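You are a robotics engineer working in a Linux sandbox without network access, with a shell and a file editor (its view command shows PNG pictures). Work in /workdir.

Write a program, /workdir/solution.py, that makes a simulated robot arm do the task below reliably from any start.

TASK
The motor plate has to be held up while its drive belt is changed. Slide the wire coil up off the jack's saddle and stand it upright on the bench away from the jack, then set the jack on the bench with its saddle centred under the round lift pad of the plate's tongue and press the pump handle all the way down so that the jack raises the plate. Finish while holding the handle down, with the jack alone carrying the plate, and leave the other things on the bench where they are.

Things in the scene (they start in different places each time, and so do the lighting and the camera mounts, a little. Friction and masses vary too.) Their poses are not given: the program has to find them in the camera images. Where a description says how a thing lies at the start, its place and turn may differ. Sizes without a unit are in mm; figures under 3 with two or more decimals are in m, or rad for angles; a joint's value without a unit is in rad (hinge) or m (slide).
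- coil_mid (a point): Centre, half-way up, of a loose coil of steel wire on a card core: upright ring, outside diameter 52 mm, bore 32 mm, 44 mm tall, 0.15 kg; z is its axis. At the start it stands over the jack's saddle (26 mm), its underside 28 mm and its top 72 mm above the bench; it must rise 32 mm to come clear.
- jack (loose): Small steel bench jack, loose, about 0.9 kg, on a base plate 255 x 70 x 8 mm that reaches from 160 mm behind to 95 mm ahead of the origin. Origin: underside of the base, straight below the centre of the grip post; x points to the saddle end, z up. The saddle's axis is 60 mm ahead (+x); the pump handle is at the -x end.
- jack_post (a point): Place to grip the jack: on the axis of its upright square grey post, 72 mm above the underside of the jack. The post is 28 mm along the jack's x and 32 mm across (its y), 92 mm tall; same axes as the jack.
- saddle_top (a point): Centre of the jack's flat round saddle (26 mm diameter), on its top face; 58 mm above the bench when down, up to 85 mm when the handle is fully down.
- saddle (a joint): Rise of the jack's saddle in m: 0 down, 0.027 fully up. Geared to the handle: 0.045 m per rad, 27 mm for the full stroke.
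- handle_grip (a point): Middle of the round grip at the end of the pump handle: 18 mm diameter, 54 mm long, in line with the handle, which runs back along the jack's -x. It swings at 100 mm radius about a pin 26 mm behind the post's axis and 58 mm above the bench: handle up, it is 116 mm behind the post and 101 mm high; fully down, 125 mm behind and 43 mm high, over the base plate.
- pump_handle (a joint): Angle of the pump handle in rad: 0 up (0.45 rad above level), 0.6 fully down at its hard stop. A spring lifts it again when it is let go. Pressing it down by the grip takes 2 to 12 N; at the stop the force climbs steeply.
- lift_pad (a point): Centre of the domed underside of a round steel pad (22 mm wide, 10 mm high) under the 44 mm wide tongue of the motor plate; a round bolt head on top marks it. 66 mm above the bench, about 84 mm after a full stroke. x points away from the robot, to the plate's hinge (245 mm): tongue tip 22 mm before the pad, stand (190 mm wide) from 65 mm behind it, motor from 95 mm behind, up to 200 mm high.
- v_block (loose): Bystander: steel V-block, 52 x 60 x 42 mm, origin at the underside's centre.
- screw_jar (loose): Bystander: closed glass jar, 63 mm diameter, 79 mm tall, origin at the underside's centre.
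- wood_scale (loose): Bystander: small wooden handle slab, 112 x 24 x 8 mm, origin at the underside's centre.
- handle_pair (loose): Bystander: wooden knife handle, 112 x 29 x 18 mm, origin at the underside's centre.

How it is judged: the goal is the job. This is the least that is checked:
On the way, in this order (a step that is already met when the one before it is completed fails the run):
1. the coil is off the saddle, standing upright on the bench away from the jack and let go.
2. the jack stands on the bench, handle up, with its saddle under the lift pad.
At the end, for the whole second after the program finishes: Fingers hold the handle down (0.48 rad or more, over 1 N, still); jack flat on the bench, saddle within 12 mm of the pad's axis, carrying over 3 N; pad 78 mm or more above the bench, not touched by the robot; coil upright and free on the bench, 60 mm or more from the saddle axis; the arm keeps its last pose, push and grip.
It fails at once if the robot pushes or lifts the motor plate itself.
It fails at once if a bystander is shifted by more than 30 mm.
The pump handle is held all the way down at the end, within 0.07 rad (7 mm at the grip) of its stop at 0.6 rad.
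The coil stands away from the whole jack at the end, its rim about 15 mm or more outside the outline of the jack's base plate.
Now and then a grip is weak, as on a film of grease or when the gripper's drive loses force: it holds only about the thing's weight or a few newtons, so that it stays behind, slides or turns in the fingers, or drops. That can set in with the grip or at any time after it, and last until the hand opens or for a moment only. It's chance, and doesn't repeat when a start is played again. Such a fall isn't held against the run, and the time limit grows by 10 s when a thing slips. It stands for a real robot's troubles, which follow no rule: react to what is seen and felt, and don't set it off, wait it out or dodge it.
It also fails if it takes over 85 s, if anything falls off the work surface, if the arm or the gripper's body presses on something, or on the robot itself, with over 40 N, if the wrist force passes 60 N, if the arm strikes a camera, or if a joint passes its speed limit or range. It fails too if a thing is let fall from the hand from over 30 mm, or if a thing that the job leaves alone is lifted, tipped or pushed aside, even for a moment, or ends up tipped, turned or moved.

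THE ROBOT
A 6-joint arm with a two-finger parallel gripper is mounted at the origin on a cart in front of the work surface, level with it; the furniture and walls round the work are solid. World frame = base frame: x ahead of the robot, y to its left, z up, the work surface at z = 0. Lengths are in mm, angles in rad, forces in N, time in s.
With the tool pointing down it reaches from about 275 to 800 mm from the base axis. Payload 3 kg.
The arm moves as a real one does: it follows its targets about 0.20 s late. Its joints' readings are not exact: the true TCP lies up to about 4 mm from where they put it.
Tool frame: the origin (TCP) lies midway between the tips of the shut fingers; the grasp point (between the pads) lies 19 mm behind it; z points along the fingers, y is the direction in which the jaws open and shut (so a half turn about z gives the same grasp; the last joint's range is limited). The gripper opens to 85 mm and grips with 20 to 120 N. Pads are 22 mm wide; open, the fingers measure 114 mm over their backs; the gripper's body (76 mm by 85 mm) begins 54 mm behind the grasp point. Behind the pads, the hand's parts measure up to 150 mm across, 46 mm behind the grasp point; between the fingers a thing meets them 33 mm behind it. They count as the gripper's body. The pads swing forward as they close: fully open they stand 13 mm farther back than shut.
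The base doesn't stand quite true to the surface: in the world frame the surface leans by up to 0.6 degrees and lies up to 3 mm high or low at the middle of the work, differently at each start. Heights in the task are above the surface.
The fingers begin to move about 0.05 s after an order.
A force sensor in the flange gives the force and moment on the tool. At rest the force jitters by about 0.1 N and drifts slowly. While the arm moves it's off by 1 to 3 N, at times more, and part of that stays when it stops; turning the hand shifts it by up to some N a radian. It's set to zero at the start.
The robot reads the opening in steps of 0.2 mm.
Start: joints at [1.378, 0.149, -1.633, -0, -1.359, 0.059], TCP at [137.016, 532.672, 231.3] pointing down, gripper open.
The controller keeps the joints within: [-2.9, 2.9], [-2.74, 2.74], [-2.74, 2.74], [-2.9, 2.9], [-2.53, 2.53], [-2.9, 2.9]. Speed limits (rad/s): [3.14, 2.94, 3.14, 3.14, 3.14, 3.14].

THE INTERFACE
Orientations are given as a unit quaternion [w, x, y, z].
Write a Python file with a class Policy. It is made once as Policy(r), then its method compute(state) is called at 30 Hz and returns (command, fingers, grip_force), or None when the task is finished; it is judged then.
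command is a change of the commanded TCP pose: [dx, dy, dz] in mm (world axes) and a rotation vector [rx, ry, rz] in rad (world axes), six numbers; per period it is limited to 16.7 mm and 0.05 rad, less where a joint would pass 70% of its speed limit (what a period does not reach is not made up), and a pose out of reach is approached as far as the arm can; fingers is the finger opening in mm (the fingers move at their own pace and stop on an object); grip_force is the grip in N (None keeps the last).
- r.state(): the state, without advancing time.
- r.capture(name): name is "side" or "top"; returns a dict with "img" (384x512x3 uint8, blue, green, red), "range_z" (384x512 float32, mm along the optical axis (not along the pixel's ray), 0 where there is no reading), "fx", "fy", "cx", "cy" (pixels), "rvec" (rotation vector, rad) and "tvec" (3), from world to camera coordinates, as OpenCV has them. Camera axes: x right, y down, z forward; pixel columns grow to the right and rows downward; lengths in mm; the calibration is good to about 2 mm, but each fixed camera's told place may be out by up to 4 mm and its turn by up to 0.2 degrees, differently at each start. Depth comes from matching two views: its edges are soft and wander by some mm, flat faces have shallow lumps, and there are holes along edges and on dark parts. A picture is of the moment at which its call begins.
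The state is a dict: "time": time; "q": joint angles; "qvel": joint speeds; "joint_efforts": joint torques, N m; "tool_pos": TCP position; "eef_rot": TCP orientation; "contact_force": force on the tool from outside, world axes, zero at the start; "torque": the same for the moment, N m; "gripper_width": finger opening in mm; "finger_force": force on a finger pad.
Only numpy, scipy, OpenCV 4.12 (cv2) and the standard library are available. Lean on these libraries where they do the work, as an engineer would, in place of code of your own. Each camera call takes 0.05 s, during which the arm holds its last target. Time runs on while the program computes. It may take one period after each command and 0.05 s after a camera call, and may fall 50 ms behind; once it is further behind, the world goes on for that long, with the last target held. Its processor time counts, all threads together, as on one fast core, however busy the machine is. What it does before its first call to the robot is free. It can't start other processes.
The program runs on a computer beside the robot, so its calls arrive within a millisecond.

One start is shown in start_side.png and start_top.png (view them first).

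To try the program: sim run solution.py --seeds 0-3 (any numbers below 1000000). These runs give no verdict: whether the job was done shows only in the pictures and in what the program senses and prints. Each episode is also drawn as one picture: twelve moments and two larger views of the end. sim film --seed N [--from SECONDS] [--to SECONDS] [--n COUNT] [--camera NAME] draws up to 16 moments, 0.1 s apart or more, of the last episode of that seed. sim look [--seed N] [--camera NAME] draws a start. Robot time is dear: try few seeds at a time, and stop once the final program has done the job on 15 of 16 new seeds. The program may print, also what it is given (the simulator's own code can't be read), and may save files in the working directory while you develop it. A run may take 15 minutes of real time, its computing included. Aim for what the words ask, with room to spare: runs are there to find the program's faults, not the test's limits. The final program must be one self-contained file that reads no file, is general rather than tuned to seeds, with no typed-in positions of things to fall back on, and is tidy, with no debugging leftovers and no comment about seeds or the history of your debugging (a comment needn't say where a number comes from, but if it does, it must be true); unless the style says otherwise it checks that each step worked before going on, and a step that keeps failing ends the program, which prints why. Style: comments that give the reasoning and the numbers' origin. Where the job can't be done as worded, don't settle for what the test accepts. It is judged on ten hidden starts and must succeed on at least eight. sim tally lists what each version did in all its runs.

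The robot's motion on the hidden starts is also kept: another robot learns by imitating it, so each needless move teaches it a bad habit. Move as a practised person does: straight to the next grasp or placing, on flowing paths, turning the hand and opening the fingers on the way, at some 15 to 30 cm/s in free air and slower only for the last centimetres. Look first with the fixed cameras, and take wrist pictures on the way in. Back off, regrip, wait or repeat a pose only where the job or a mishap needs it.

View /workdir/start_side.png

View /workdir/start_top.png

```bash
cd /workdir; ls -la; sim --help; sim run --help; sim look --help; sim film --help; nproc; python3 -c "import cv2,scipy,numpy;print(cv2.__version__,scipy.__version__,numpy.__version__)"; python3 -c "import matplotlib"
```

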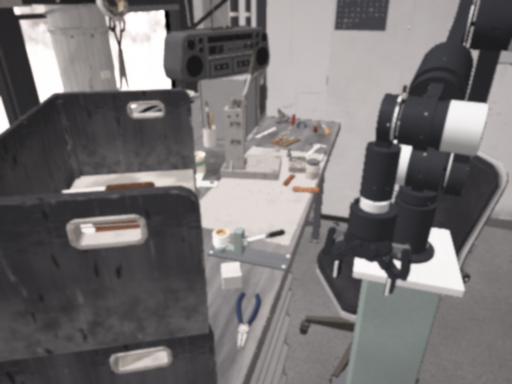

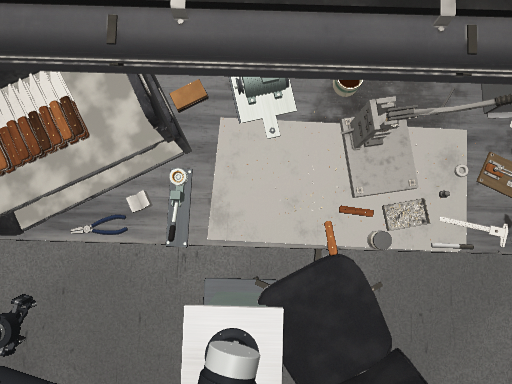

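```text
total 532
drwxr-xr-x  3 agent agent   4096 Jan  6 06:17 .
drwxr-xr-x 23 root  root    4096 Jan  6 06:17 ..
drwxr-xr-x  2 agent agent   4096 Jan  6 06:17 pics
-rw-r--r--  1 agent agent 234340 Jan  1  1970 start_side.png
-rw-r--r--  1 agent agent 292097 Jan  1  1970 start_top.png
usage: sim [-h] {run,look,film,tally} ...

positional arguments:
  {run,look,film,tally}

options:
  -h, --help            show this help message and exit
usage: sim run [-h] [--seeds SEEDS] [--film] program

positional arguments:
  program

options:
  -h, --help     show this help message and exit
  --seeds SEEDS
  --film
usage: sim look [-h] [--seed SEED] [--camera CAMERA]

options:
  -h, --help       show this help message and exit
  --seed SEED
  --camera CAMERA
usage: sim film [-h] [--seed SEED] [--from START] [--to STOP] [--n N]
                [--camera CAMERA]

options:
  -h, --help       show this help message and exit
  --seed SEED
  --from START
  --to STOP
  --n N
  --camera CAMERA
4
4.12.0 1.16.1 2.3.5
Traceback (most recent call last):
  File "<string>", line 1, in <module>
    import matplotlib
ModuleNotFoundError: No module named 'matplotlib'
```

```bash
cd /workdir; mkdir -p data; cat > cap.py <<'E'
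import numpy as np, pickle, os, glob
class Policy:
    def __init__(s, r):
        d={n:r.capture(n) for n in ("top","side")}
        d['top2']=r.capture('top')
        d['state']=r.state()
        k=len(glob.glob('/workdir/data/*.pkl'))
        import hashlib
        h=hashlib.md5(d['top']['tvec'].tobytes()).hexdigest()[:6]
        pickle.dump(d,open(f'/workdir/data/{h}.pkl','wb'))
        print(h,d['state'])
        for n in ("top","side"):
            print({k:v for k,v in d[n].items() if k not in('img','range_z')})
    def compute(s, st): return None
E
time sim run cap.py --seeds 0-7; ls data pics; sim look --seed 1 --camera top
```

```text
seed 0: ran (1.45 s)
  peaks (forces smoothed over 0.04 s; joint_speed as a share of its limit): {'wrist_N': 0.02, 'joint_speed': 0.0}
  printed:
    c95dab {'time': 0.15, 'q': array([ 1.37788151e+00,  1.49614390e-01, -1.63354786e+00,  8.29403889e-05,
           -1.35950164e+00,  5.89052765e-02]), 'qvel': array([ 0.00027828,  0.00053719, -0.00104811, -0.00041348,  0.00072877,
           -0.00057755]), 'joint_efforts': array([ 4.67279734e-03, -3.61898974e+01,  2.61477131e+01, -7.11879526e-01,
           -2.31185284e-02,  1.49358956e-02]), 'tool_pos': array([136.95012082, 532.41827679, 230.74342899]), 'eef_rot': array([ 3.22010073e-04,  7.90311201e-01,  6.12705408e-01, -4.29935292e-04]), 'contact_force': array([-0.02040455,  0.09993518, -0.08643273]), 'torque': array([-0.00782568,  0.0036816 ,  0.01608141]), 'finger_force': 0.0, 'gripper_width': 85.352}
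    {'fx': 467.3235239982086, 'fy': 467.3235239982086, 'cx': 258.4430050439183, 'cy': 191.37377012410104, 'rvec': array([ 2.17752904, -2.16900324,  0.09394833]), 'tvec': array([ -40.11482224,  534.82055906, 1465.95964526])}
    {'fx': 383.7174897661979, 'fy': 383.7174897661979, 'cx': 255.05989978667148, 'cy': 195.79020997846422, 'rvec': array([ 0.37724325, -2.4993344 ,  1.55104109]), 'tvec': array([ 467.38123719,  171.77872206, 1207.2669973 ])}
seed 1: ran (1.45 s)
  peaks (forces smoothed over 0.04 s; joint_speed as a share of its limit): {'wrist_N': 0.02, 'joint_speed': 0.0}
  printed:
    6674ac {'time': 0.15, 'q': array([ 1.37789725e+00,  1.49596212e-01, -1.63355111e+00,  8.00186412e-05,
           -1.35950544e+00,  5.88945077e-02]), 'qvel': array([ 3.42715415e-05, -4.37866762e-04, -3.67670771e-04, -1.37562372e-05,
            2.34848144e-04,  8.32209192e-04]), 'joint_efforts': array([-2.46858859e-01, -3.58269881e+01,  2.01999627e+01, -6.98562992e-01,
            2.57760008e-02,  9.07422850e-03]), 'tool_pos': array([136.94232495, 532.41868267, 230.75195327]), 'eef_rot': array([ 3.19419349e-04,  7.90302893e-01,  6.12716129e-01, -4.24800005e-04]), 'contact_force': array([ 0.0986824 , -0.01045144,  0.01716578]), 'torque': array([ 0.01344611, -0.00050935,  0.00030816]), 'finger_force': 0.0, 'gripper_width': 85.352}
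    {'fx': 467.3235239982086, 'fy': 467.3235239982086, 'cx': 258.4430050439183, 'cy': 191.37377012410104, 'rvec': array([ 2.17362454, -2.21555984,  0.07298374]), 'tvec': array([ -48.20214129,  504.34261144, 1475.55281677])}
    {'fx': 383.7174897661979, 'fy': 383.7174897661979, 'cx': 255.05989978667148, 'cy': 195.79020997846422, 'rvec': array([ 0.37435278, -2.53112341,  1.54598288]), 'tvec': array([ 465.29444241,  168.19356485, 1229.07279412])}
seed 2: ran (1.45 s)
  peaks (forces smoothed over 0.04 s; joint_speed as a share of its limit): {'wrist_N': 0.02, 'joint_speed': 0.0}
  printed:
    b7ad3f {'time': 0.15, 'q': array([ 1.37789201e+00,  1.49601987e-01, -1.63355389e+00,  7.18768029e-05,
           -1.35949658e+00,  5.89037149e-02]), 'qvel': array([-4.47414184e-04,  6.91079923e-04, -3.82063821e-04,  9.01162868e-05,
            1.53717284e-03, -1.80357024e-04]), 'joint_efforts': array([ 3.80765896e-02, -3.62485257e+01,  2.01444515e+01, -6.83998332e-01,
           -2.20545333e-02, -1.10105558e-02]), 'tool_pos': array([136.94787615, 532.41887547, 230.74781025]), 'eef_rot': array([ 3.22319251e-04,  7.90306795e-01,  6.12711097e-01, -4.22068489e-04]), 'contact_force': array([-0.06546306,  0.00390111,  0.02383067]), 'torque': array([0.00165983, 0.00284586, 0.0002156 ]), 'finger_force': 0.0, 'gripper_width': 85.352}
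    {'fx': 467.3235239982086, 'fy': 467.3235239982086, 'cx': 258.4430050439183, 'cy': 191.37377012410104, 'rvec': array([ 2.13874393, -2.2029241 ,  0.08482472]), 'tvec': array([ -35.18697378,  519.54891655, 1488.63341457])}
    {'fx': 383.7174897661979, 'fy': 383.7174897661979, 'cx': 255.05989978667148, 'cy': 195.79020997846422, 'rvec': array([ 0.37380062, -2.50607942,  1.52559471]), 'tvec': array([ 496.37191384,  166.18099166, 1205.79670503])}
seed 3: ran (1.45 s)
  peaks (forces smoothed over 0.04 s; joint_speed as a share of its limit): {'wrist_N': 0.02, 'joint_speed': 0.0}
  printed:
    68cf4b {'time': 0.15, 'q': array([ 1.37790072e+00,  1.49603807e-01, -1.63354049e+00,  7.45670643e-05,
           -1.35950511e+00,  5.88947915e-02]), 'qvel': array([ 0.00020829,  0.00061435, -0.00036694, -0.0001038 ,  0.00170339,
            0.0003432 ]), 'joint_efforts': array([ 2.41110970e-01, -2.54058624e+01,  2.01515151e+01, -6.71615418e-01,
           -4.87444017e-02, -2.31035232e-02]), 'tool_pos': array([136.94296204, 532.42302852, 230.75328427]), 'eef_rot': array([ 3.20325579e-04,  7.90301566e-01,  6.12717843e-01, -4.21786258e-04]), 'contact_force': array([ 0.03250428, -0.05884744, -0.12681434]), 'torque': array([-0.00523895,  0.01101657,  0.01128086]), 'finger_force': 0.0, 'gripper_width': 85.352}
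    {'fx': 467.3235239982086, 'fy': 467.3235239982086, 'cx': 258.4430050439183, 'cy': 191.37377012410104, 'rvec': array([ 2.1610321 , -2.18890757,  0.08491423]), 'tvec': array([ -43.05035814,  515.21579318, 1482.90293459])}
    {'fx': 383.7174897661979, 'fy': 383.7174897661979, 'cx': 255.05989978667148, 'cy': 195.79020997846422, 'rvec': array([ 0.44908179, -2.50629672,  1.53830119]), 'tvec': array([ 474.16463592,  176.06682783, 1201.97014707])}
seed 4: ran (1.45 s)
  peaks (forces smoothed over 0.04 s; joint_speed as a share of its limit): {'wrist_N': 0.03, 'joint_speed': 0.0}
  printed:
    c16e63 {'time': 0.15, 'q': array([ 1.37791693e+00,  1.49592694e-01, -1.63353190e+00,  9.02450910e-05,
           -1.35951119e+00,  5.88995785e-02]), 'qvel': array([-4.64448868e-04,  9.69805548e-05,  1.38159049e-04, -2.44457140e-04,
           -9.82567217e-04, -8.87848652e-06]), 'joint_efforts': array([-1.80107725e-01, -2.52123356e+01,  2.61786524e+01, -6.78243861e-01,
            1.72263759e-02, -1.80444427e-02]), 'tool_pos': array([136.92994985, 532.42827252, 230.76284606]), 'eef_rot': array([ 3.10075211e-04,  7.90299080e-01,  6.12721054e-01, -4.21697154e-04]), 'contact_force': array([ 0.09932633, -0.03495663,  0.11770293]), 'torque': array([ 0.01491808, -0.00497533,  0.00772438]), 'finger_force': 0.0, 'gripper_width': 85.352}
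    {'fx': 467.3235239982086, 'fy': 467.3235239982086, 'cx': 258.4430050439183, 'cy': 191.37377012410104, 'rvec': array([ 2.14636142, -2.21338593,  0.1038759 ]), 'tvec': array([ -41.55839304,  544.22595882, 1461.11655766])}
    {'fx': 383.7174897661979, 'fy': 383.7174897661979, 'cx': 255.05989978667148, 'cy': 195.79020997846422, 'rvec': array([ 0.44752123, -2.5048055 ,  1.5711194 ]), 'tvec': array([ 475.40875385,  211.95095725, 1220.70858328])}
seed 5: ran (1.45 s)
  peaks (forces smoothed over 0.04 s; joint_speed as a share of its limit): {'wrist_N': 0.02, 'joint_speed': 0.0}
  printed:
    a9698b {'time': 0.15, 'q': array([ 1.37790196e+00,  1.49623014e-01, -1.63354685e+00,  7.51499306e-05,
           -1.35950389e+00,  5.88879461e-02]), 'qvel': array([-6.10136922e-05,  8.40872780e-04, -9.87429090e-05,  1.99359852e-04,
            1.27155405e-03, -1.05203698e-03]), 'joint_efforts': array([-1.34652989e-02, -2.54972320e+01,  2.60766304e+01, -6.94082803e-01,
           -1.09298738e-02,  9.22817846e-03]), 'tool_pos': array([136.94148732, 532.41996932, 230.739579  ]), 'eef_rot': array([ 3.28124027e-04,  7.90299122e-01,  6.12720984e-01, -4.31141579e-04]), 'contact_force': array([-0.14511515, -0.17604944,  0.08242518]), 'torque': array([-0.00305866, -0.00188334, -0.00246559]), 'finger_force': 0.0, 'gripper_width': 85.352}
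    {'fx': 467.3235239982086, 'fy': 467.3235239982086, 'cx': 258.4430050439183, 'cy': 191.37377012410104, 'rvec': array([ 2.14697004, -2.18871491,  0.10072974]), 'tvec': array([ -43.33667128,  527.05899106, 1485.4051637 ])}
    {'fx': 383.7174897661979, 'fy': 383.7174897661979, 'cx': 255.05989978667148, 'cy': 195.79020997846422, 'rvec': array([ 0.3562394 , -2.52744647,  1.52355727]), 'tvec': array([ 482.18045716,  148.06898793, 1206.51953226])}
seed 6: ran (1.45 s)
  peaks (forces smoothed over 0.04 s; joint_speed as a share of its limit): {'wrist_N': 0.02, 'joint_speed': 0.0}
  printed:
    9621ad {'time': 0.15, 'q': array([ 1.37791022e+00,  1.49605116e-01, -1.63353531e+00,  6.53645031e-05,
           -1.35950062e+00,  5.88846798e-02]), 'qvel': array([ 2.00182531e-04, -5.98154999e-05, -3.20757041e-04,  3.95024829e-04,
            4.63464958e-04, -5.24418295e-04]), 'joint_efforts': array([-2.06294008e-01, -2.52974887e+01,  2.01984636e+01, -7.17526762e-01,
            2.32257808e-02,  1.58708906e-02]), 'tool_pos': array([136.94142258, 532.42737313, 230.75556877]), 'eef_rot': array([ 3.20958708e-04,  7.90294968e-01,  6.12726356e-01, -4.15676032e-04]), 'contact_force': array([ 0.10490261,  0.03022799, -0.13525711]), 'torque': array([0.01379219, 0.00084482, 0.00257057]), 'finger_force': 0.0, 'gripper_width': 85.352}
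    {'fx': 467.3235239982086, 'fy': 467.3235239982086, 'cx': 258.4430050439183, 'cy': 191.37377012410104, 'rvec': array([ 2.20482889, -2.1530069 ,  0.07812709]), 'tvec': array([ -70.86744479,  512.03290427, 1494.89547212])}
    {'fx': 383.7174897661979, 'fy': 383.7174897661979, 'cx': 255.05989978667148, 'cy': 195.79020997846422, 'rvec': array([ 0.41885353, -2.52624013,  1.52347603]), 'tvec': array([ 474.33133256,  171.90220319, 1213.56121129])}
seed 7: ran (1.45 s)
  peaks (forces smoothed over 0.04 s; joint_speed as a share of its limit): {'wrist_N': 0.04, 'joint_speed': 0.0}
  printed:
    5a2c75 {'time': 0.15, 'q': array([ 1.37789882e+00,  1.49607506e-01, -1.63354818e+00,  7.41422312e-05,
           -1.35949856e+00,  5.89185611e-02]), 'qvel': array([-9.86559403e-04, -4.13731937e-05, -2.03386849e-04,  2.28882568e-04,
           -4.23873309e-04, -6.05213129e-04]), 'joint_efforts': array([  0.11670513, -36.29118031,  26.13619881,  -0.69545934,
            -0.04355157,  -0.04417239]), 'tool_pos': array([136.94384535, 532.42139724, 230.74748401]), 'eef_rot': array([ 3.22079756e-04,  7.90309404e-01,  6.12707730e-01, -4.23468338e-04]), 'contact_force': array([-0.08149624, -0.05329035, -0.22136995]), 'torque': array([-0.00333353,  0.01028909, -0.00193823]), 'finger_force': 0.0, 'gripper_width': 85.352}
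    {'fx': 467.3235239982086, 'fy': 467.3235239982086, 'cx': 258.4430050439183, 'cy': 191.37377012410104, 'rvec': array([ 2.17523608, -2.20783358,  0.10295787]), 'tvec': array([ -68.49974649,  509.58553297, 1463.08831325])}
    {'fx': 383.7174897661979, 'fy': 383.7174897661979, 'cx': 255.05989978667148, 'cy': 195.79020997846422, 'rvec': array([ 0.43165485, -2.50012086,  1.55634763]), 'tvec': array([ 464.30617951,  188.34072609, 1181.03106246])}
8 run
data:
5a2c75.pkl
6674ac.pkl
68cf4b.pkl
9621ad.pkl
a9698b.pkl
b7ad3f.pkl
c16e63.pkl
c95dab.pkl

pics:
picture: /workdir/pics/look_1.png

real	0m32.398s
user	0m0.065s
sys	0m0.021s
```

```bash
cd /workdir; i=0; for h in c95dab 6674ac b7ad3f 68cf4b c16e63 a9698b 9621ad 5a2c75; do mv data/$h.pkl data/s$i.pkl; i=$((i+1)); done
cat > viz.py <<'E'
import numpy as np, cv2, pickle
def load(i): return pickle.load(open(f'/workdir/data/s{i}.pkl','rb'))
def cloud(c):
    z=c['range_z']; v,u=np.mgrid[:384,:512]
    P=np.dstack([(u-c['cx'])/c['fx']*z,(v-c['cy'])/c['fy']*z,z])
    R=cv2.Rodrigues(c['rvec'])[0]
    W=(P-c['tvec'])@R
    W[z==0]=np.nan
    return W
def hcol(W,lo=-10,hi=120):
    h=np.clip((np.nan_to_num(W[...,2],nan=lo)-lo)/(hi-lo)*255,0,255).astype(np.uint8)
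    im=cv2.applyColorMap(h,cv2.COLORMAP_TURBO); im[np.isnan(W[...,2])]=0
    return im
E
cat > v1.py <<'E'
from viz import *
rows=[]
for i in range(8):
    d=load(i);c=d['top'];W=cloud(c)
    if i==0:
        for n in('top','side'):
            R=cv2.Rodrigues(d[n]['rvec'])[0]; print(-R.T@d[n]['tvec'],R[2])
    s=np.s_[60:270,90:420]
    rows.append(cv2.resize(np.hstack([c['img'][s],hcol(W)[s]]),None,fx=2.4,fy=2.4,interpolation=cv2.INTER_CUBIC))
cv2.imwrite('pics/a.png',np.vstack(rows[:4]));cv2.imwrite('pics/b.png',np.vstack(rows[4:]))
E
python3 v1.py
```

View /workdir/pics/a.png

View /workdir/pics/b.png

```text
[ 400.5224074   -44.17851486 1508.08155313] [ 0.09023184  0.00413546 -0.9959122 ]
[ 128.41350794 1098.40759575  694.59159049] [ 0.27960203 -0.85248515 -0.44169194]
```

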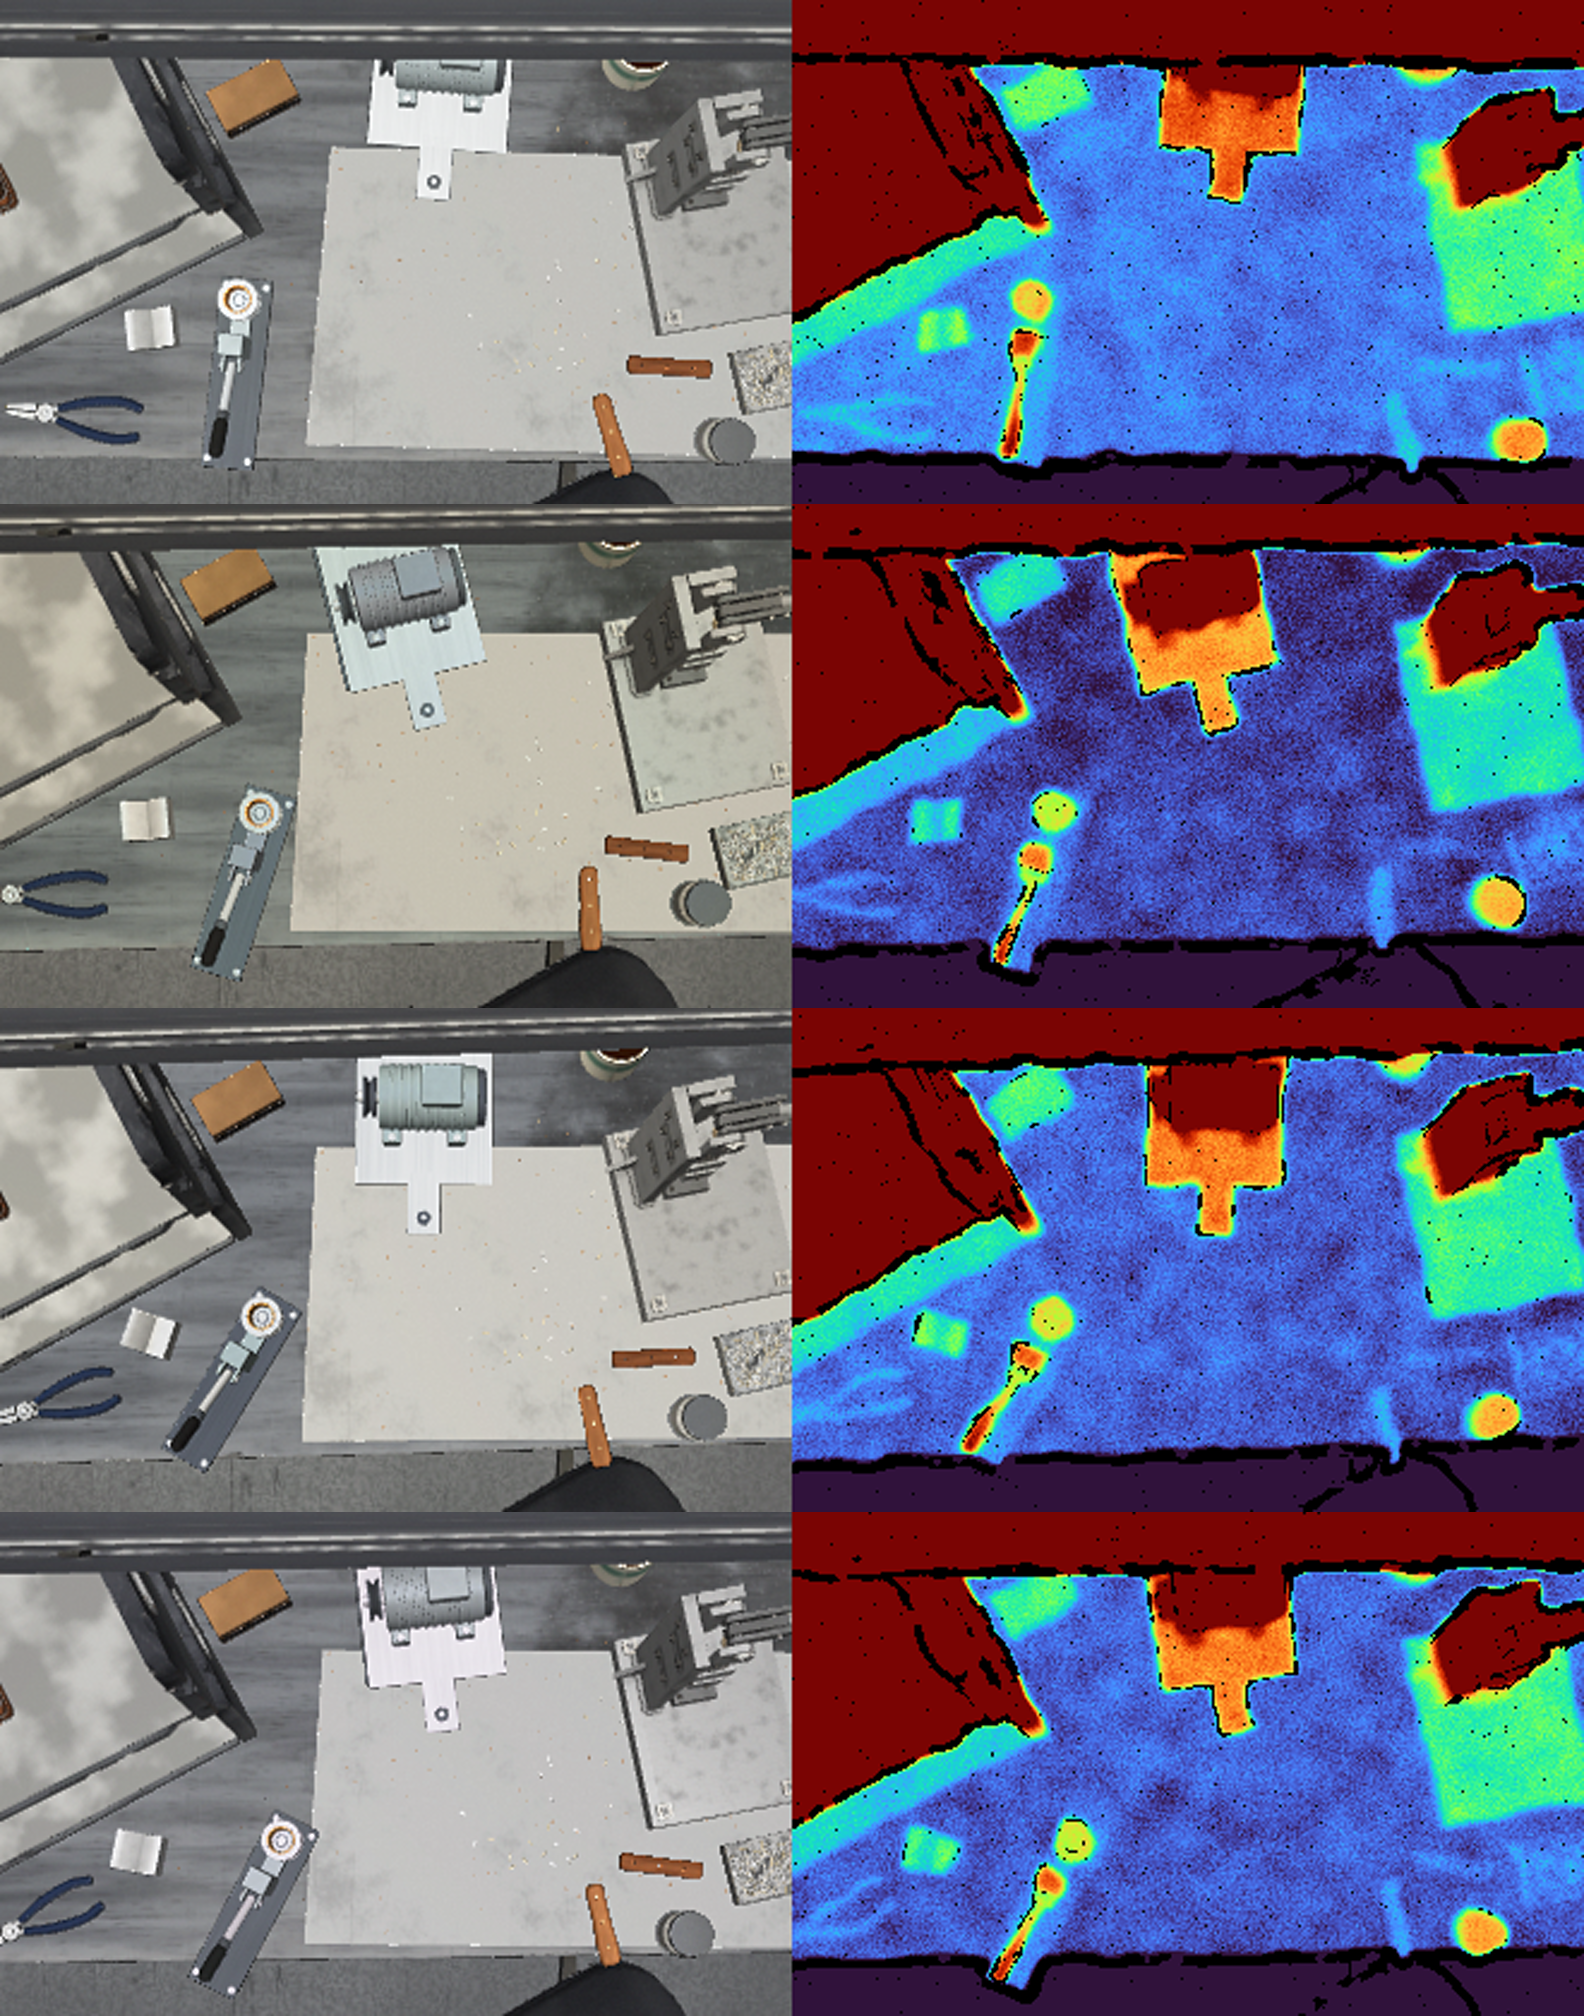

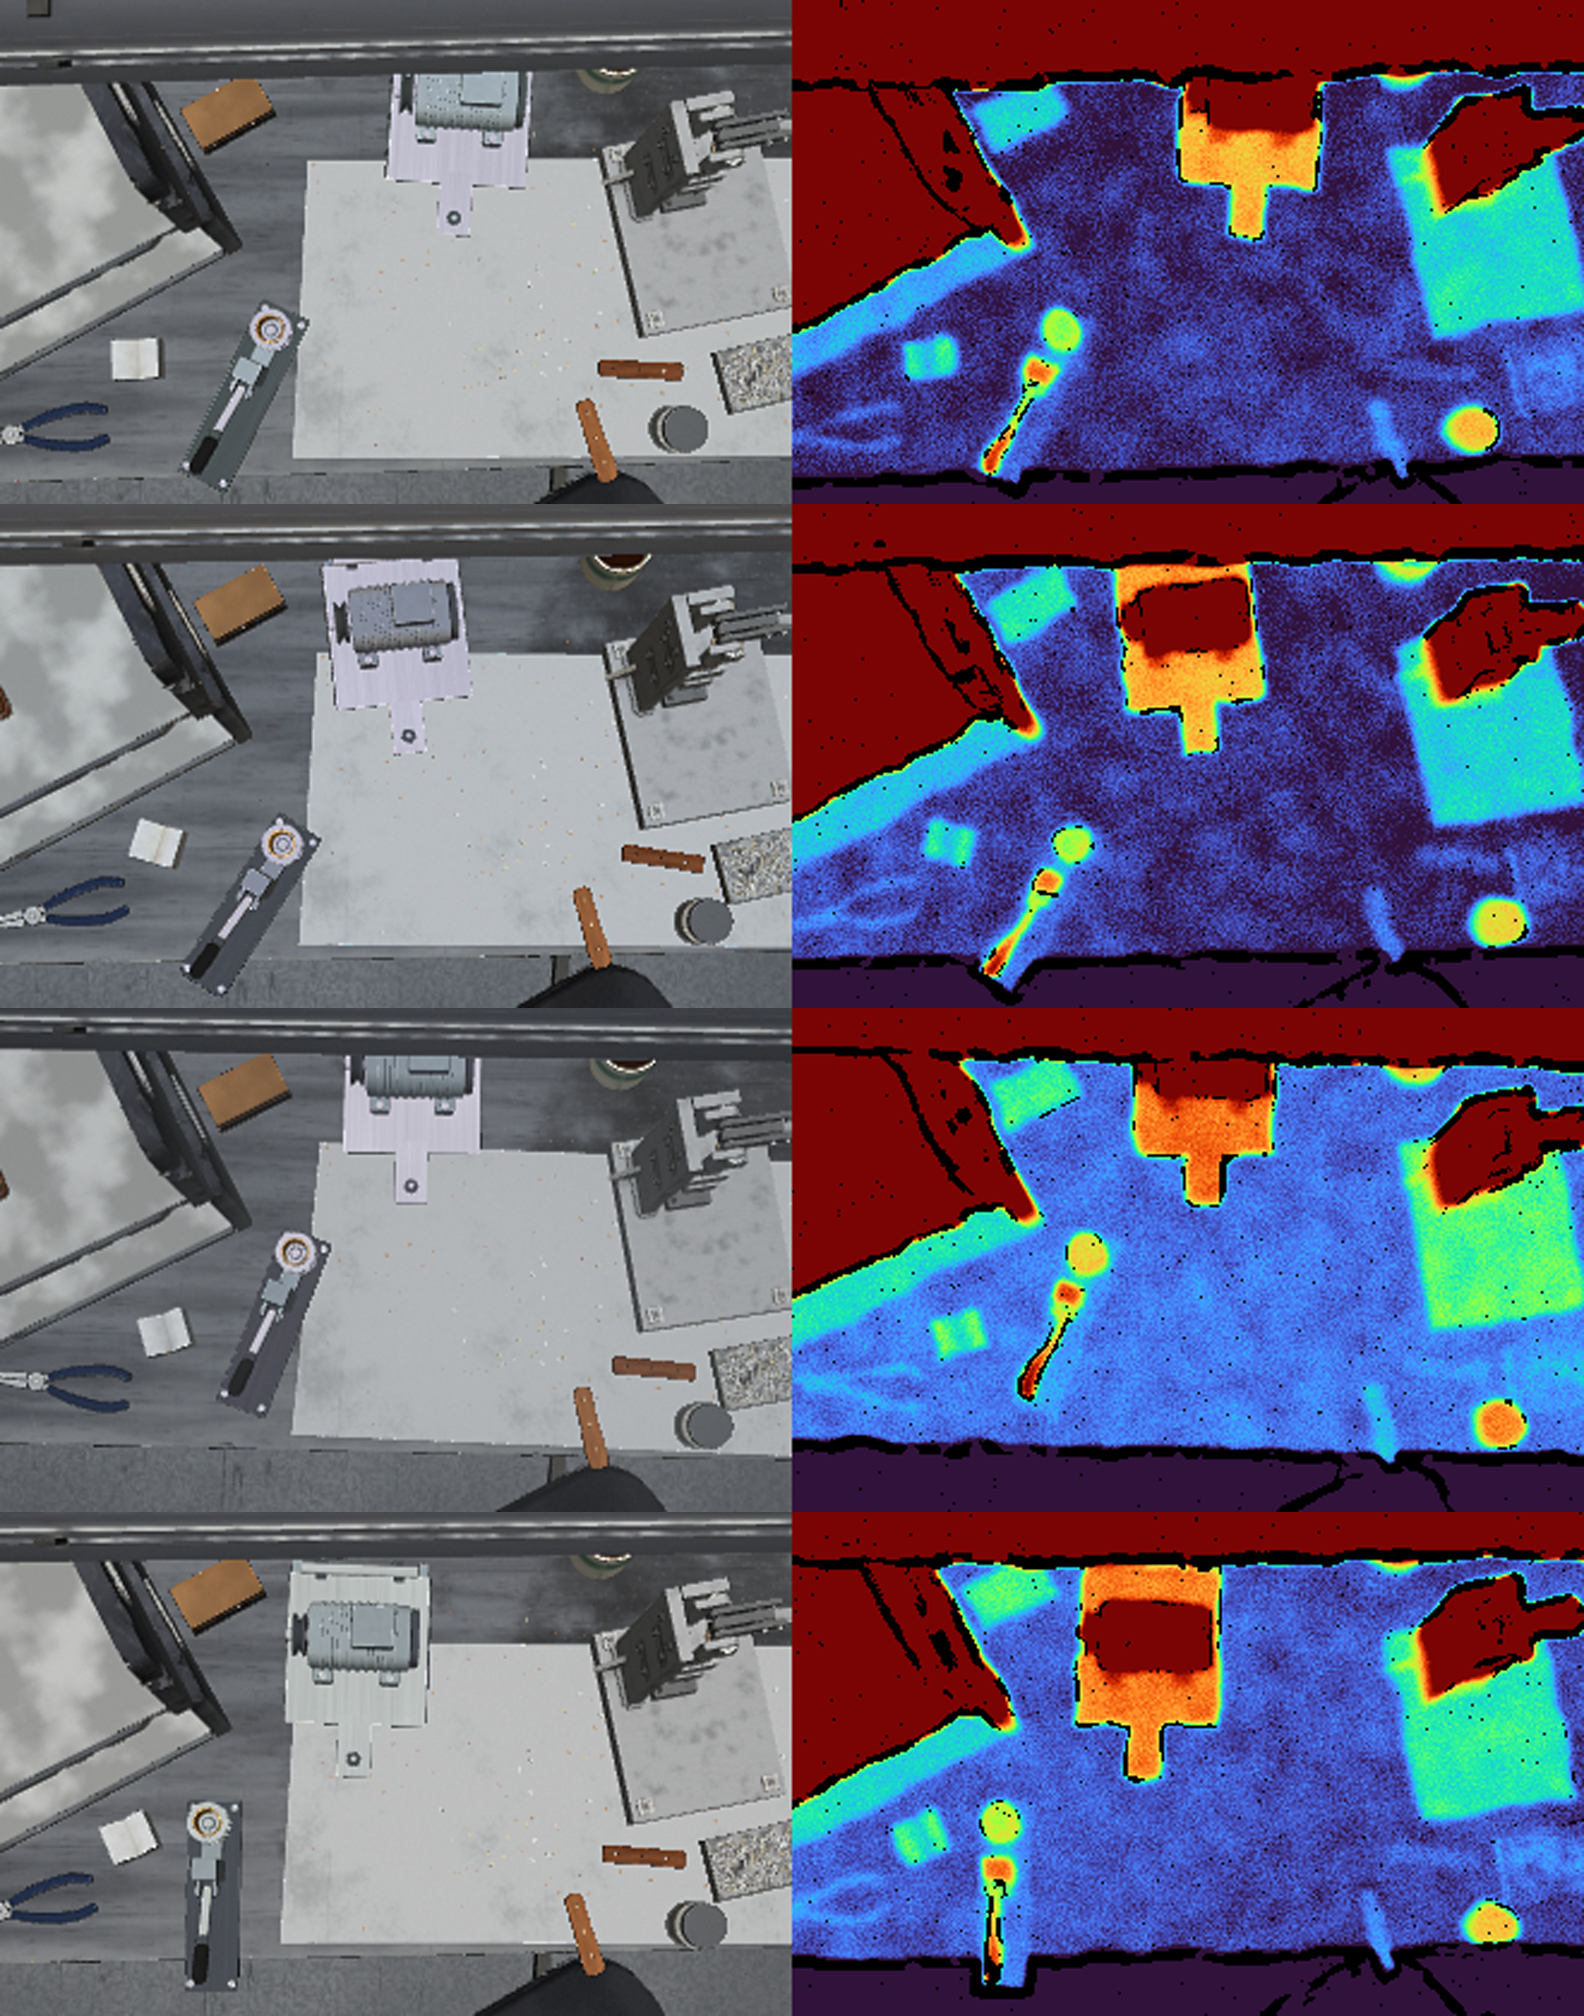

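```bash
cd /workdir; cat > v2.py <<'E'
from viz import *
def ortho(c,h,x0=200,x1=900,y0=-400,y1=600,res=1.):
    X,Y=np.meshgrid(np.arange(x1,x0,-res),np.arange(y1,y0,-res),indexing='ij')
    P=np.dstack([X,Y,0*X+h]).reshape(-1,3)
    R=cv2.Rodrigues(c['rvec'])[0]; Q=P@R.T+c['tvec']
    u=(Q[:,0]/Q[:,2]*c['fx']+c['cx']).reshape(X.shape).astype('f4');v=(Q[:,1]/Q[:,2]*c['fy']+c['cy']).reshape(X.shape).astype('f4')
    return cv2.remap(c['img'],u,v,cv2.INTER_CUBIC)
if __name__=='__main__':
    d=load(6)
    im=np.zeros((350,500),np.float32)-20
    for n in('top','side'):
        W=cloud(d[n]).reshape(-1,3);W=W[np.isfinite(W[:,0])]
        W=W[W[:,2]<700]
        i=((900-W[:,0])/2).astype(int);j=((600-W[:,1])/2).astype(int);k=(i>=0)&(i<350)&(j>=0)&(j<500)
        np.maximum.at(im,(i[k],j[k]),W[k,2])
    im=cv2.dilate(im,np.ones((2,2)))
    hm=cv2.resize(cv2.applyColorMap(np.clip((im+20)/520*255,0,255).astype('u1'),cv2.COLORMAP_TURBO),None,fx=2,fy=2,interpolation=0)
    o=ortho(d['top'],0)
    for a in(o,hm):
        for x in range(200,900,100): cv2.line(a,(0,900-x),(1000,900-x),(0,255,0),1);cv2.putText(a,str(x),(0,900-x),0,.5,(0,0,255))
        for y in range(-400,600,100): cv2.line(a,(600-y,0),(600-y,700),(0,255,0),1);cv2.putText(a,str(y),(600-y,15),0,.5,(0,0,255))
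    cv2.imwrite('pics/a.png',np.vstack([o,hm]))
    rows=[]
    for i in (0,1,6):
        d=load(i);c=d['side'];W=cloud(c);s=np.s_[140:300,170:340]
        rows.append(cv2.resize(np.hstack([c['img'][s],hcol(W)[s]]),None,fx=4,fy=4,interpolation=cv2.INTER_CUBIC))
    cv2.imwrite('pics/b.png',np.vstack(rows))
    rows=[]
    for i in range(8):
        d=load(i);rows.append(ortho(d['top'],70,220,720,-80,280,.8))
    cv2.imwrite('pics/c.png',np.vstack([np.hstack(rows[:4]),np.hstack(rows[4:])]))
E
python3 v2.py
```

View /workdir/pics/a.png

View /workdir/pics/b.png

View /workdir/pics/c.png

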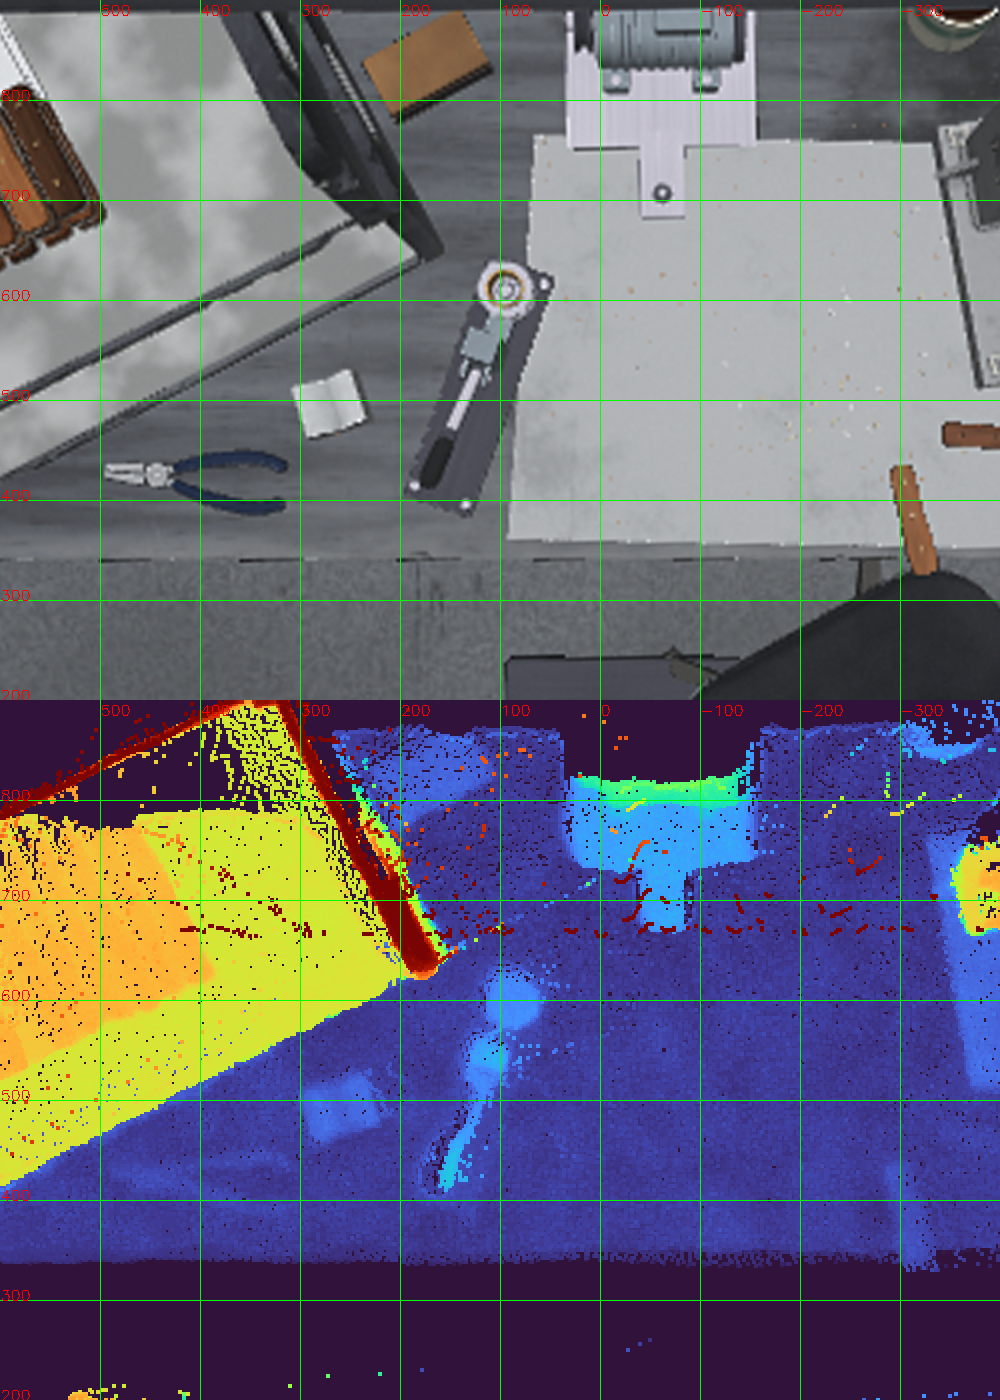

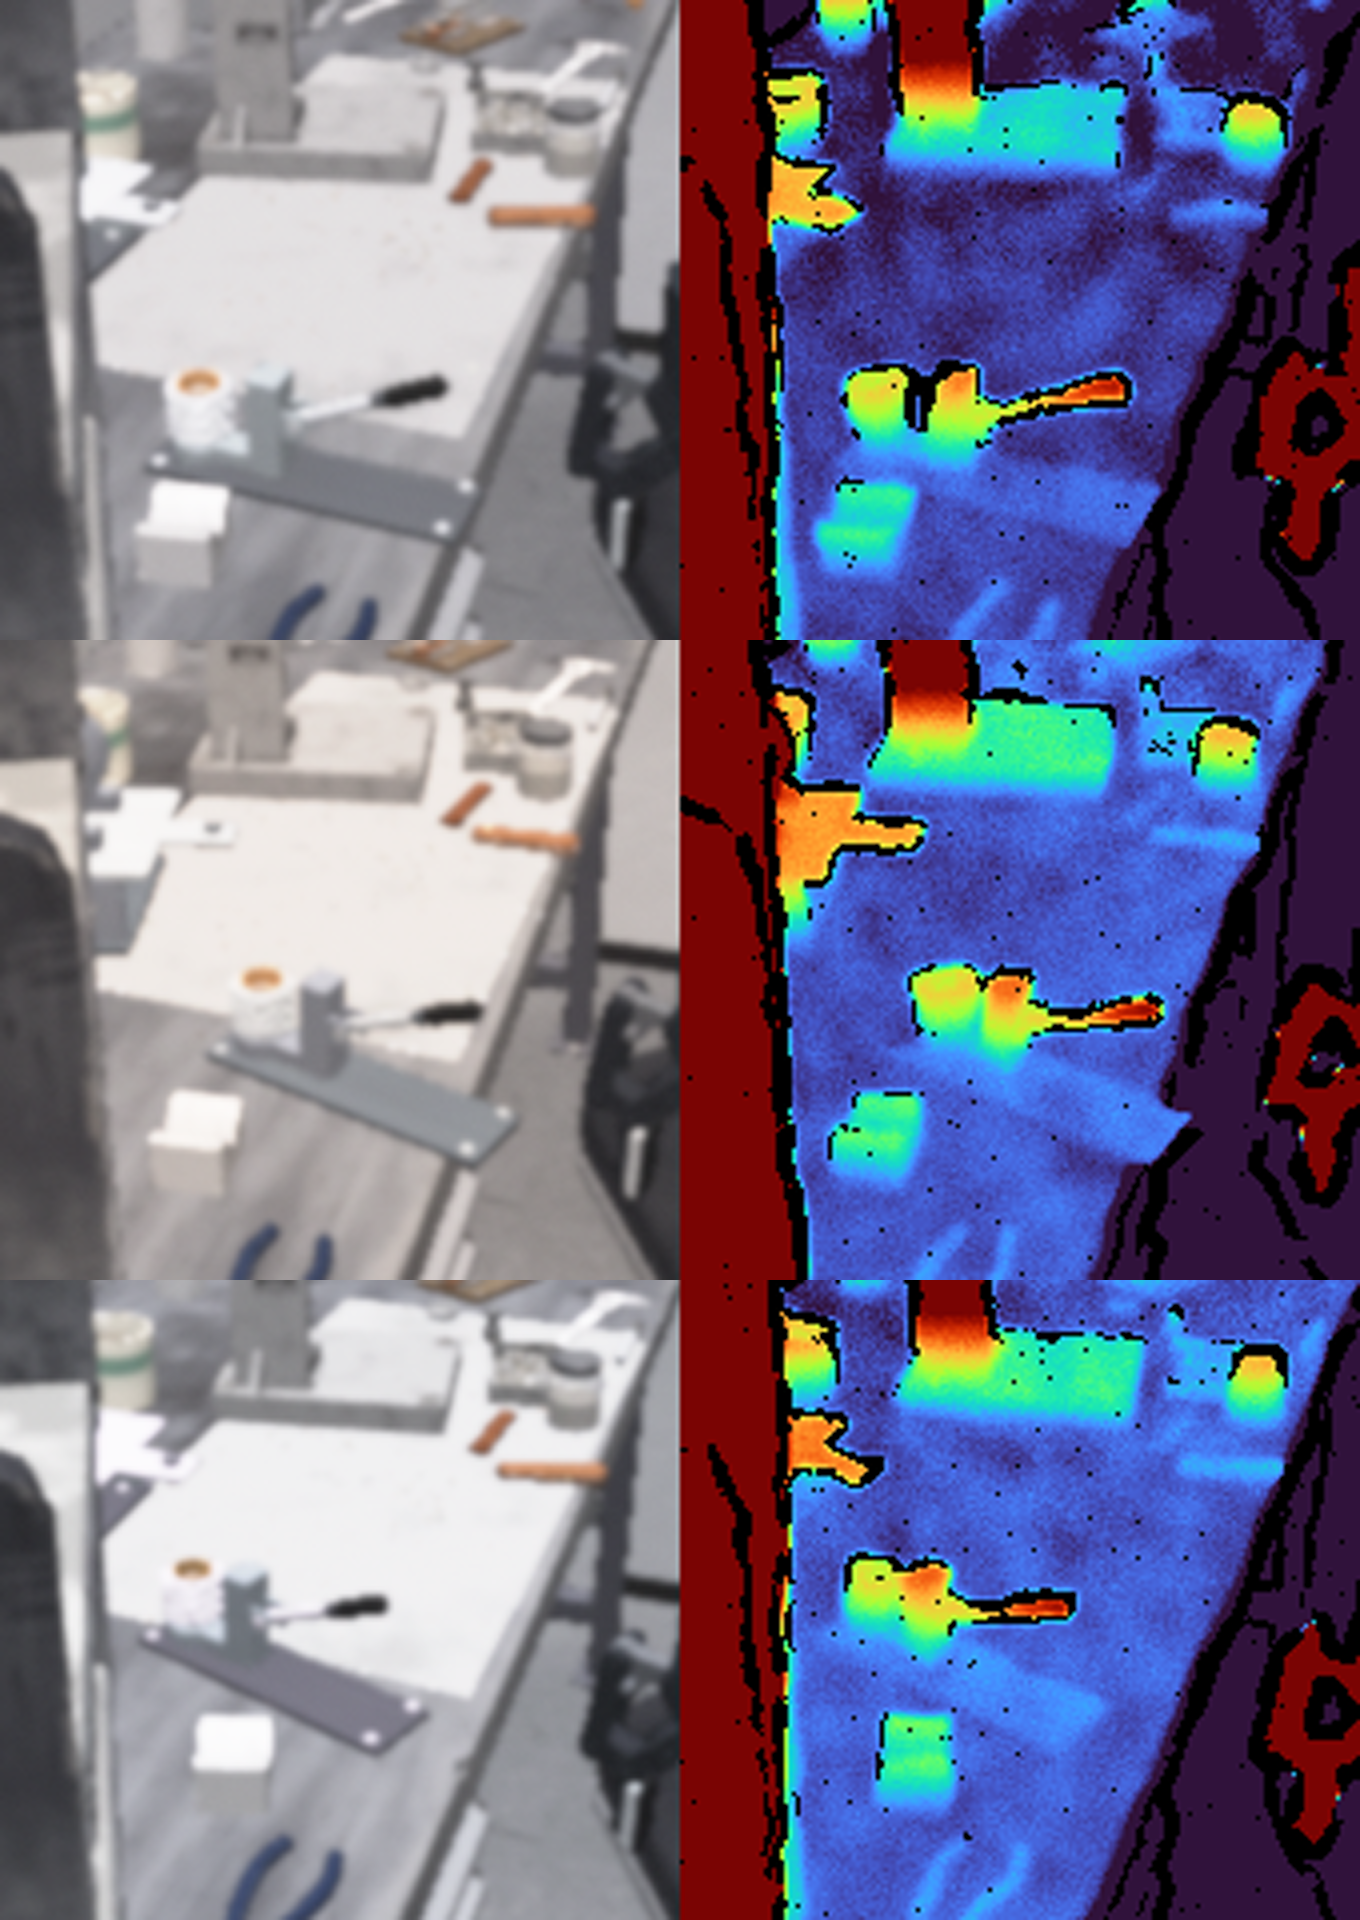

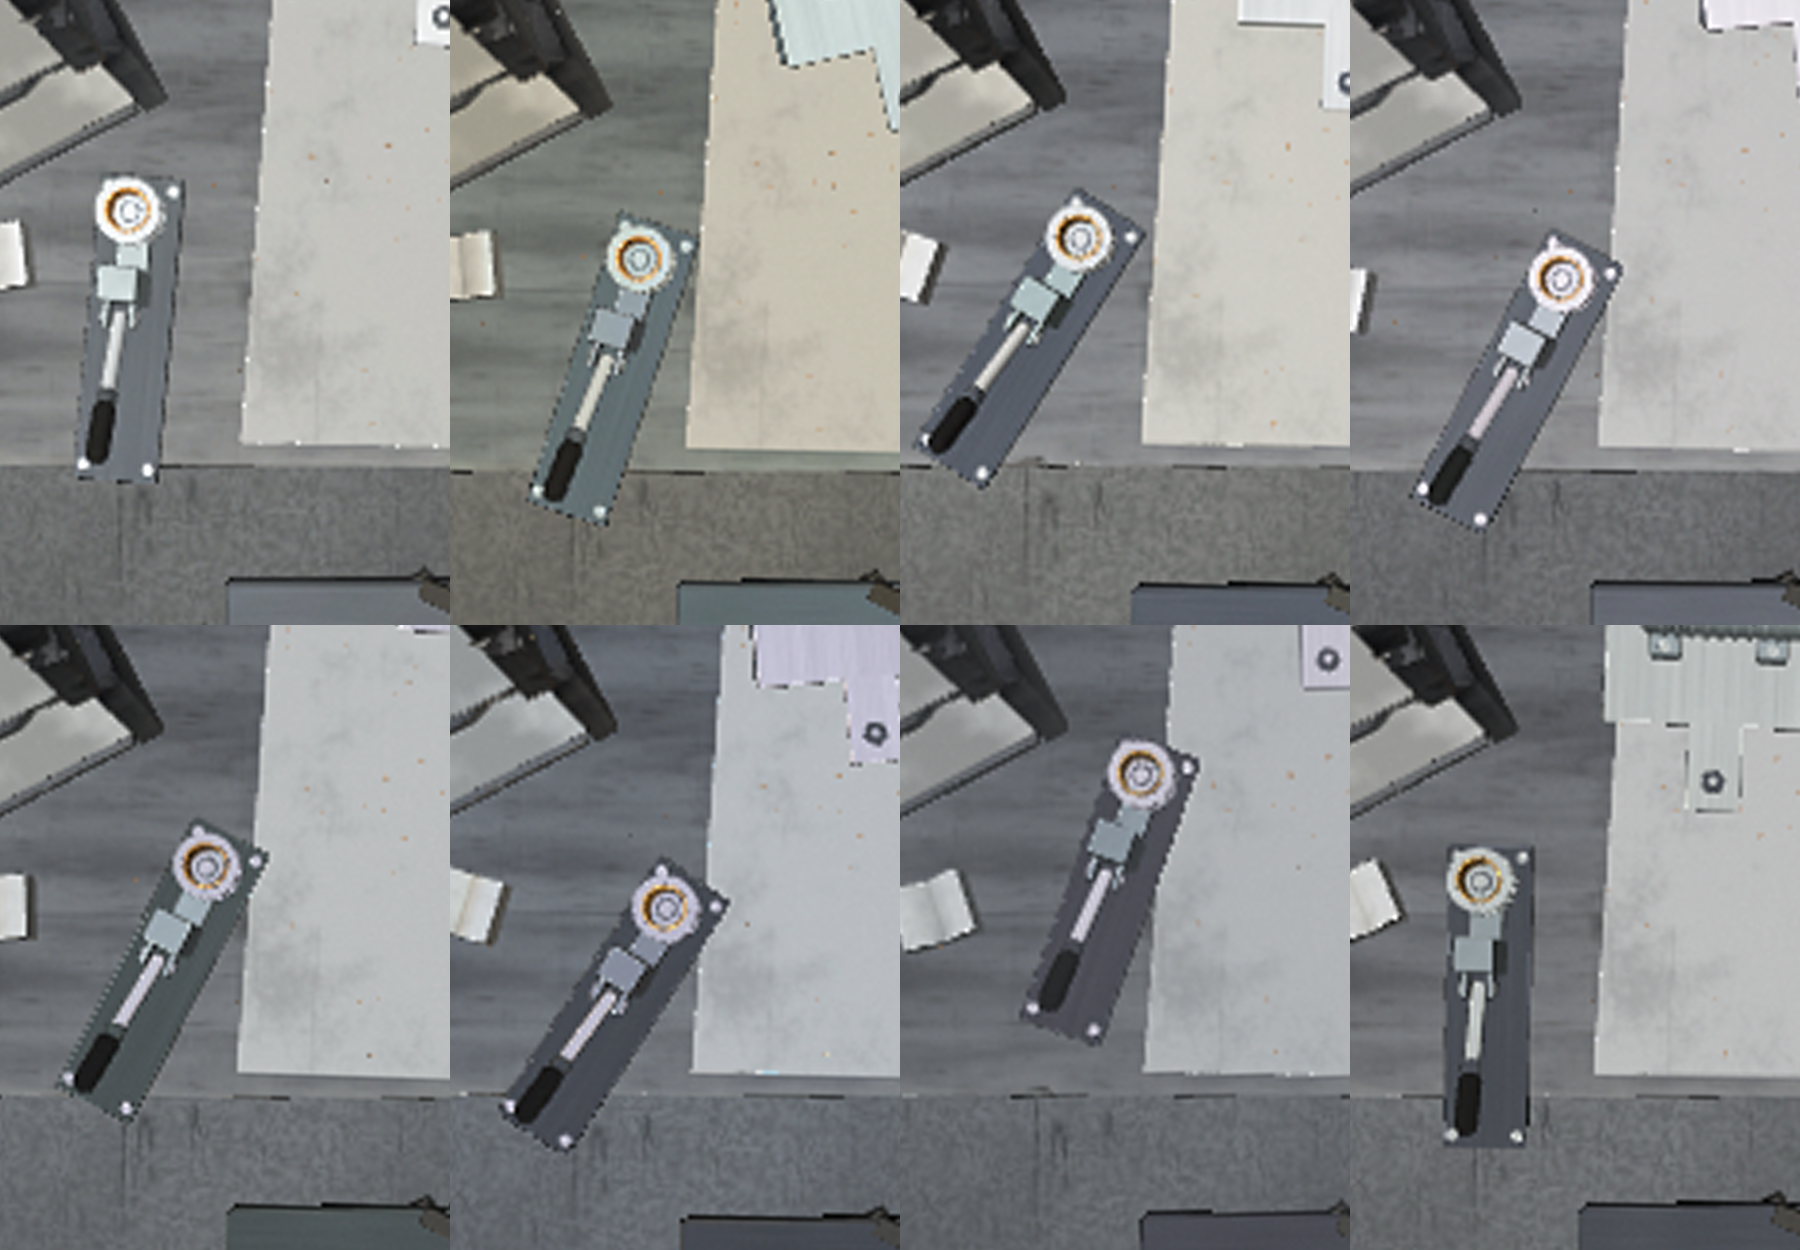

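```bash
cd /workdir; sim look --seed 0; sim look --seed 0 --camera foo; ls pics; sim tally
```

View /workdir/pics/look_0.png

```text
picture: /workdir/pics/look_2.png
a.png
b.png
c.png
look_1.png
look_2.png
version 1, cap.py: 8 runs, on seeds 0-7; peak wrist force 0 N, highest fall 0 mm, largest shift of a thing to be left alone 0 mm
The program as it stands hasn't run.
refused: cameras: side, top
```

```text
The path /workdir/pics/look_0.png does not exist. Please provide a valid path.
```

View /workdir/pics/look_2.png

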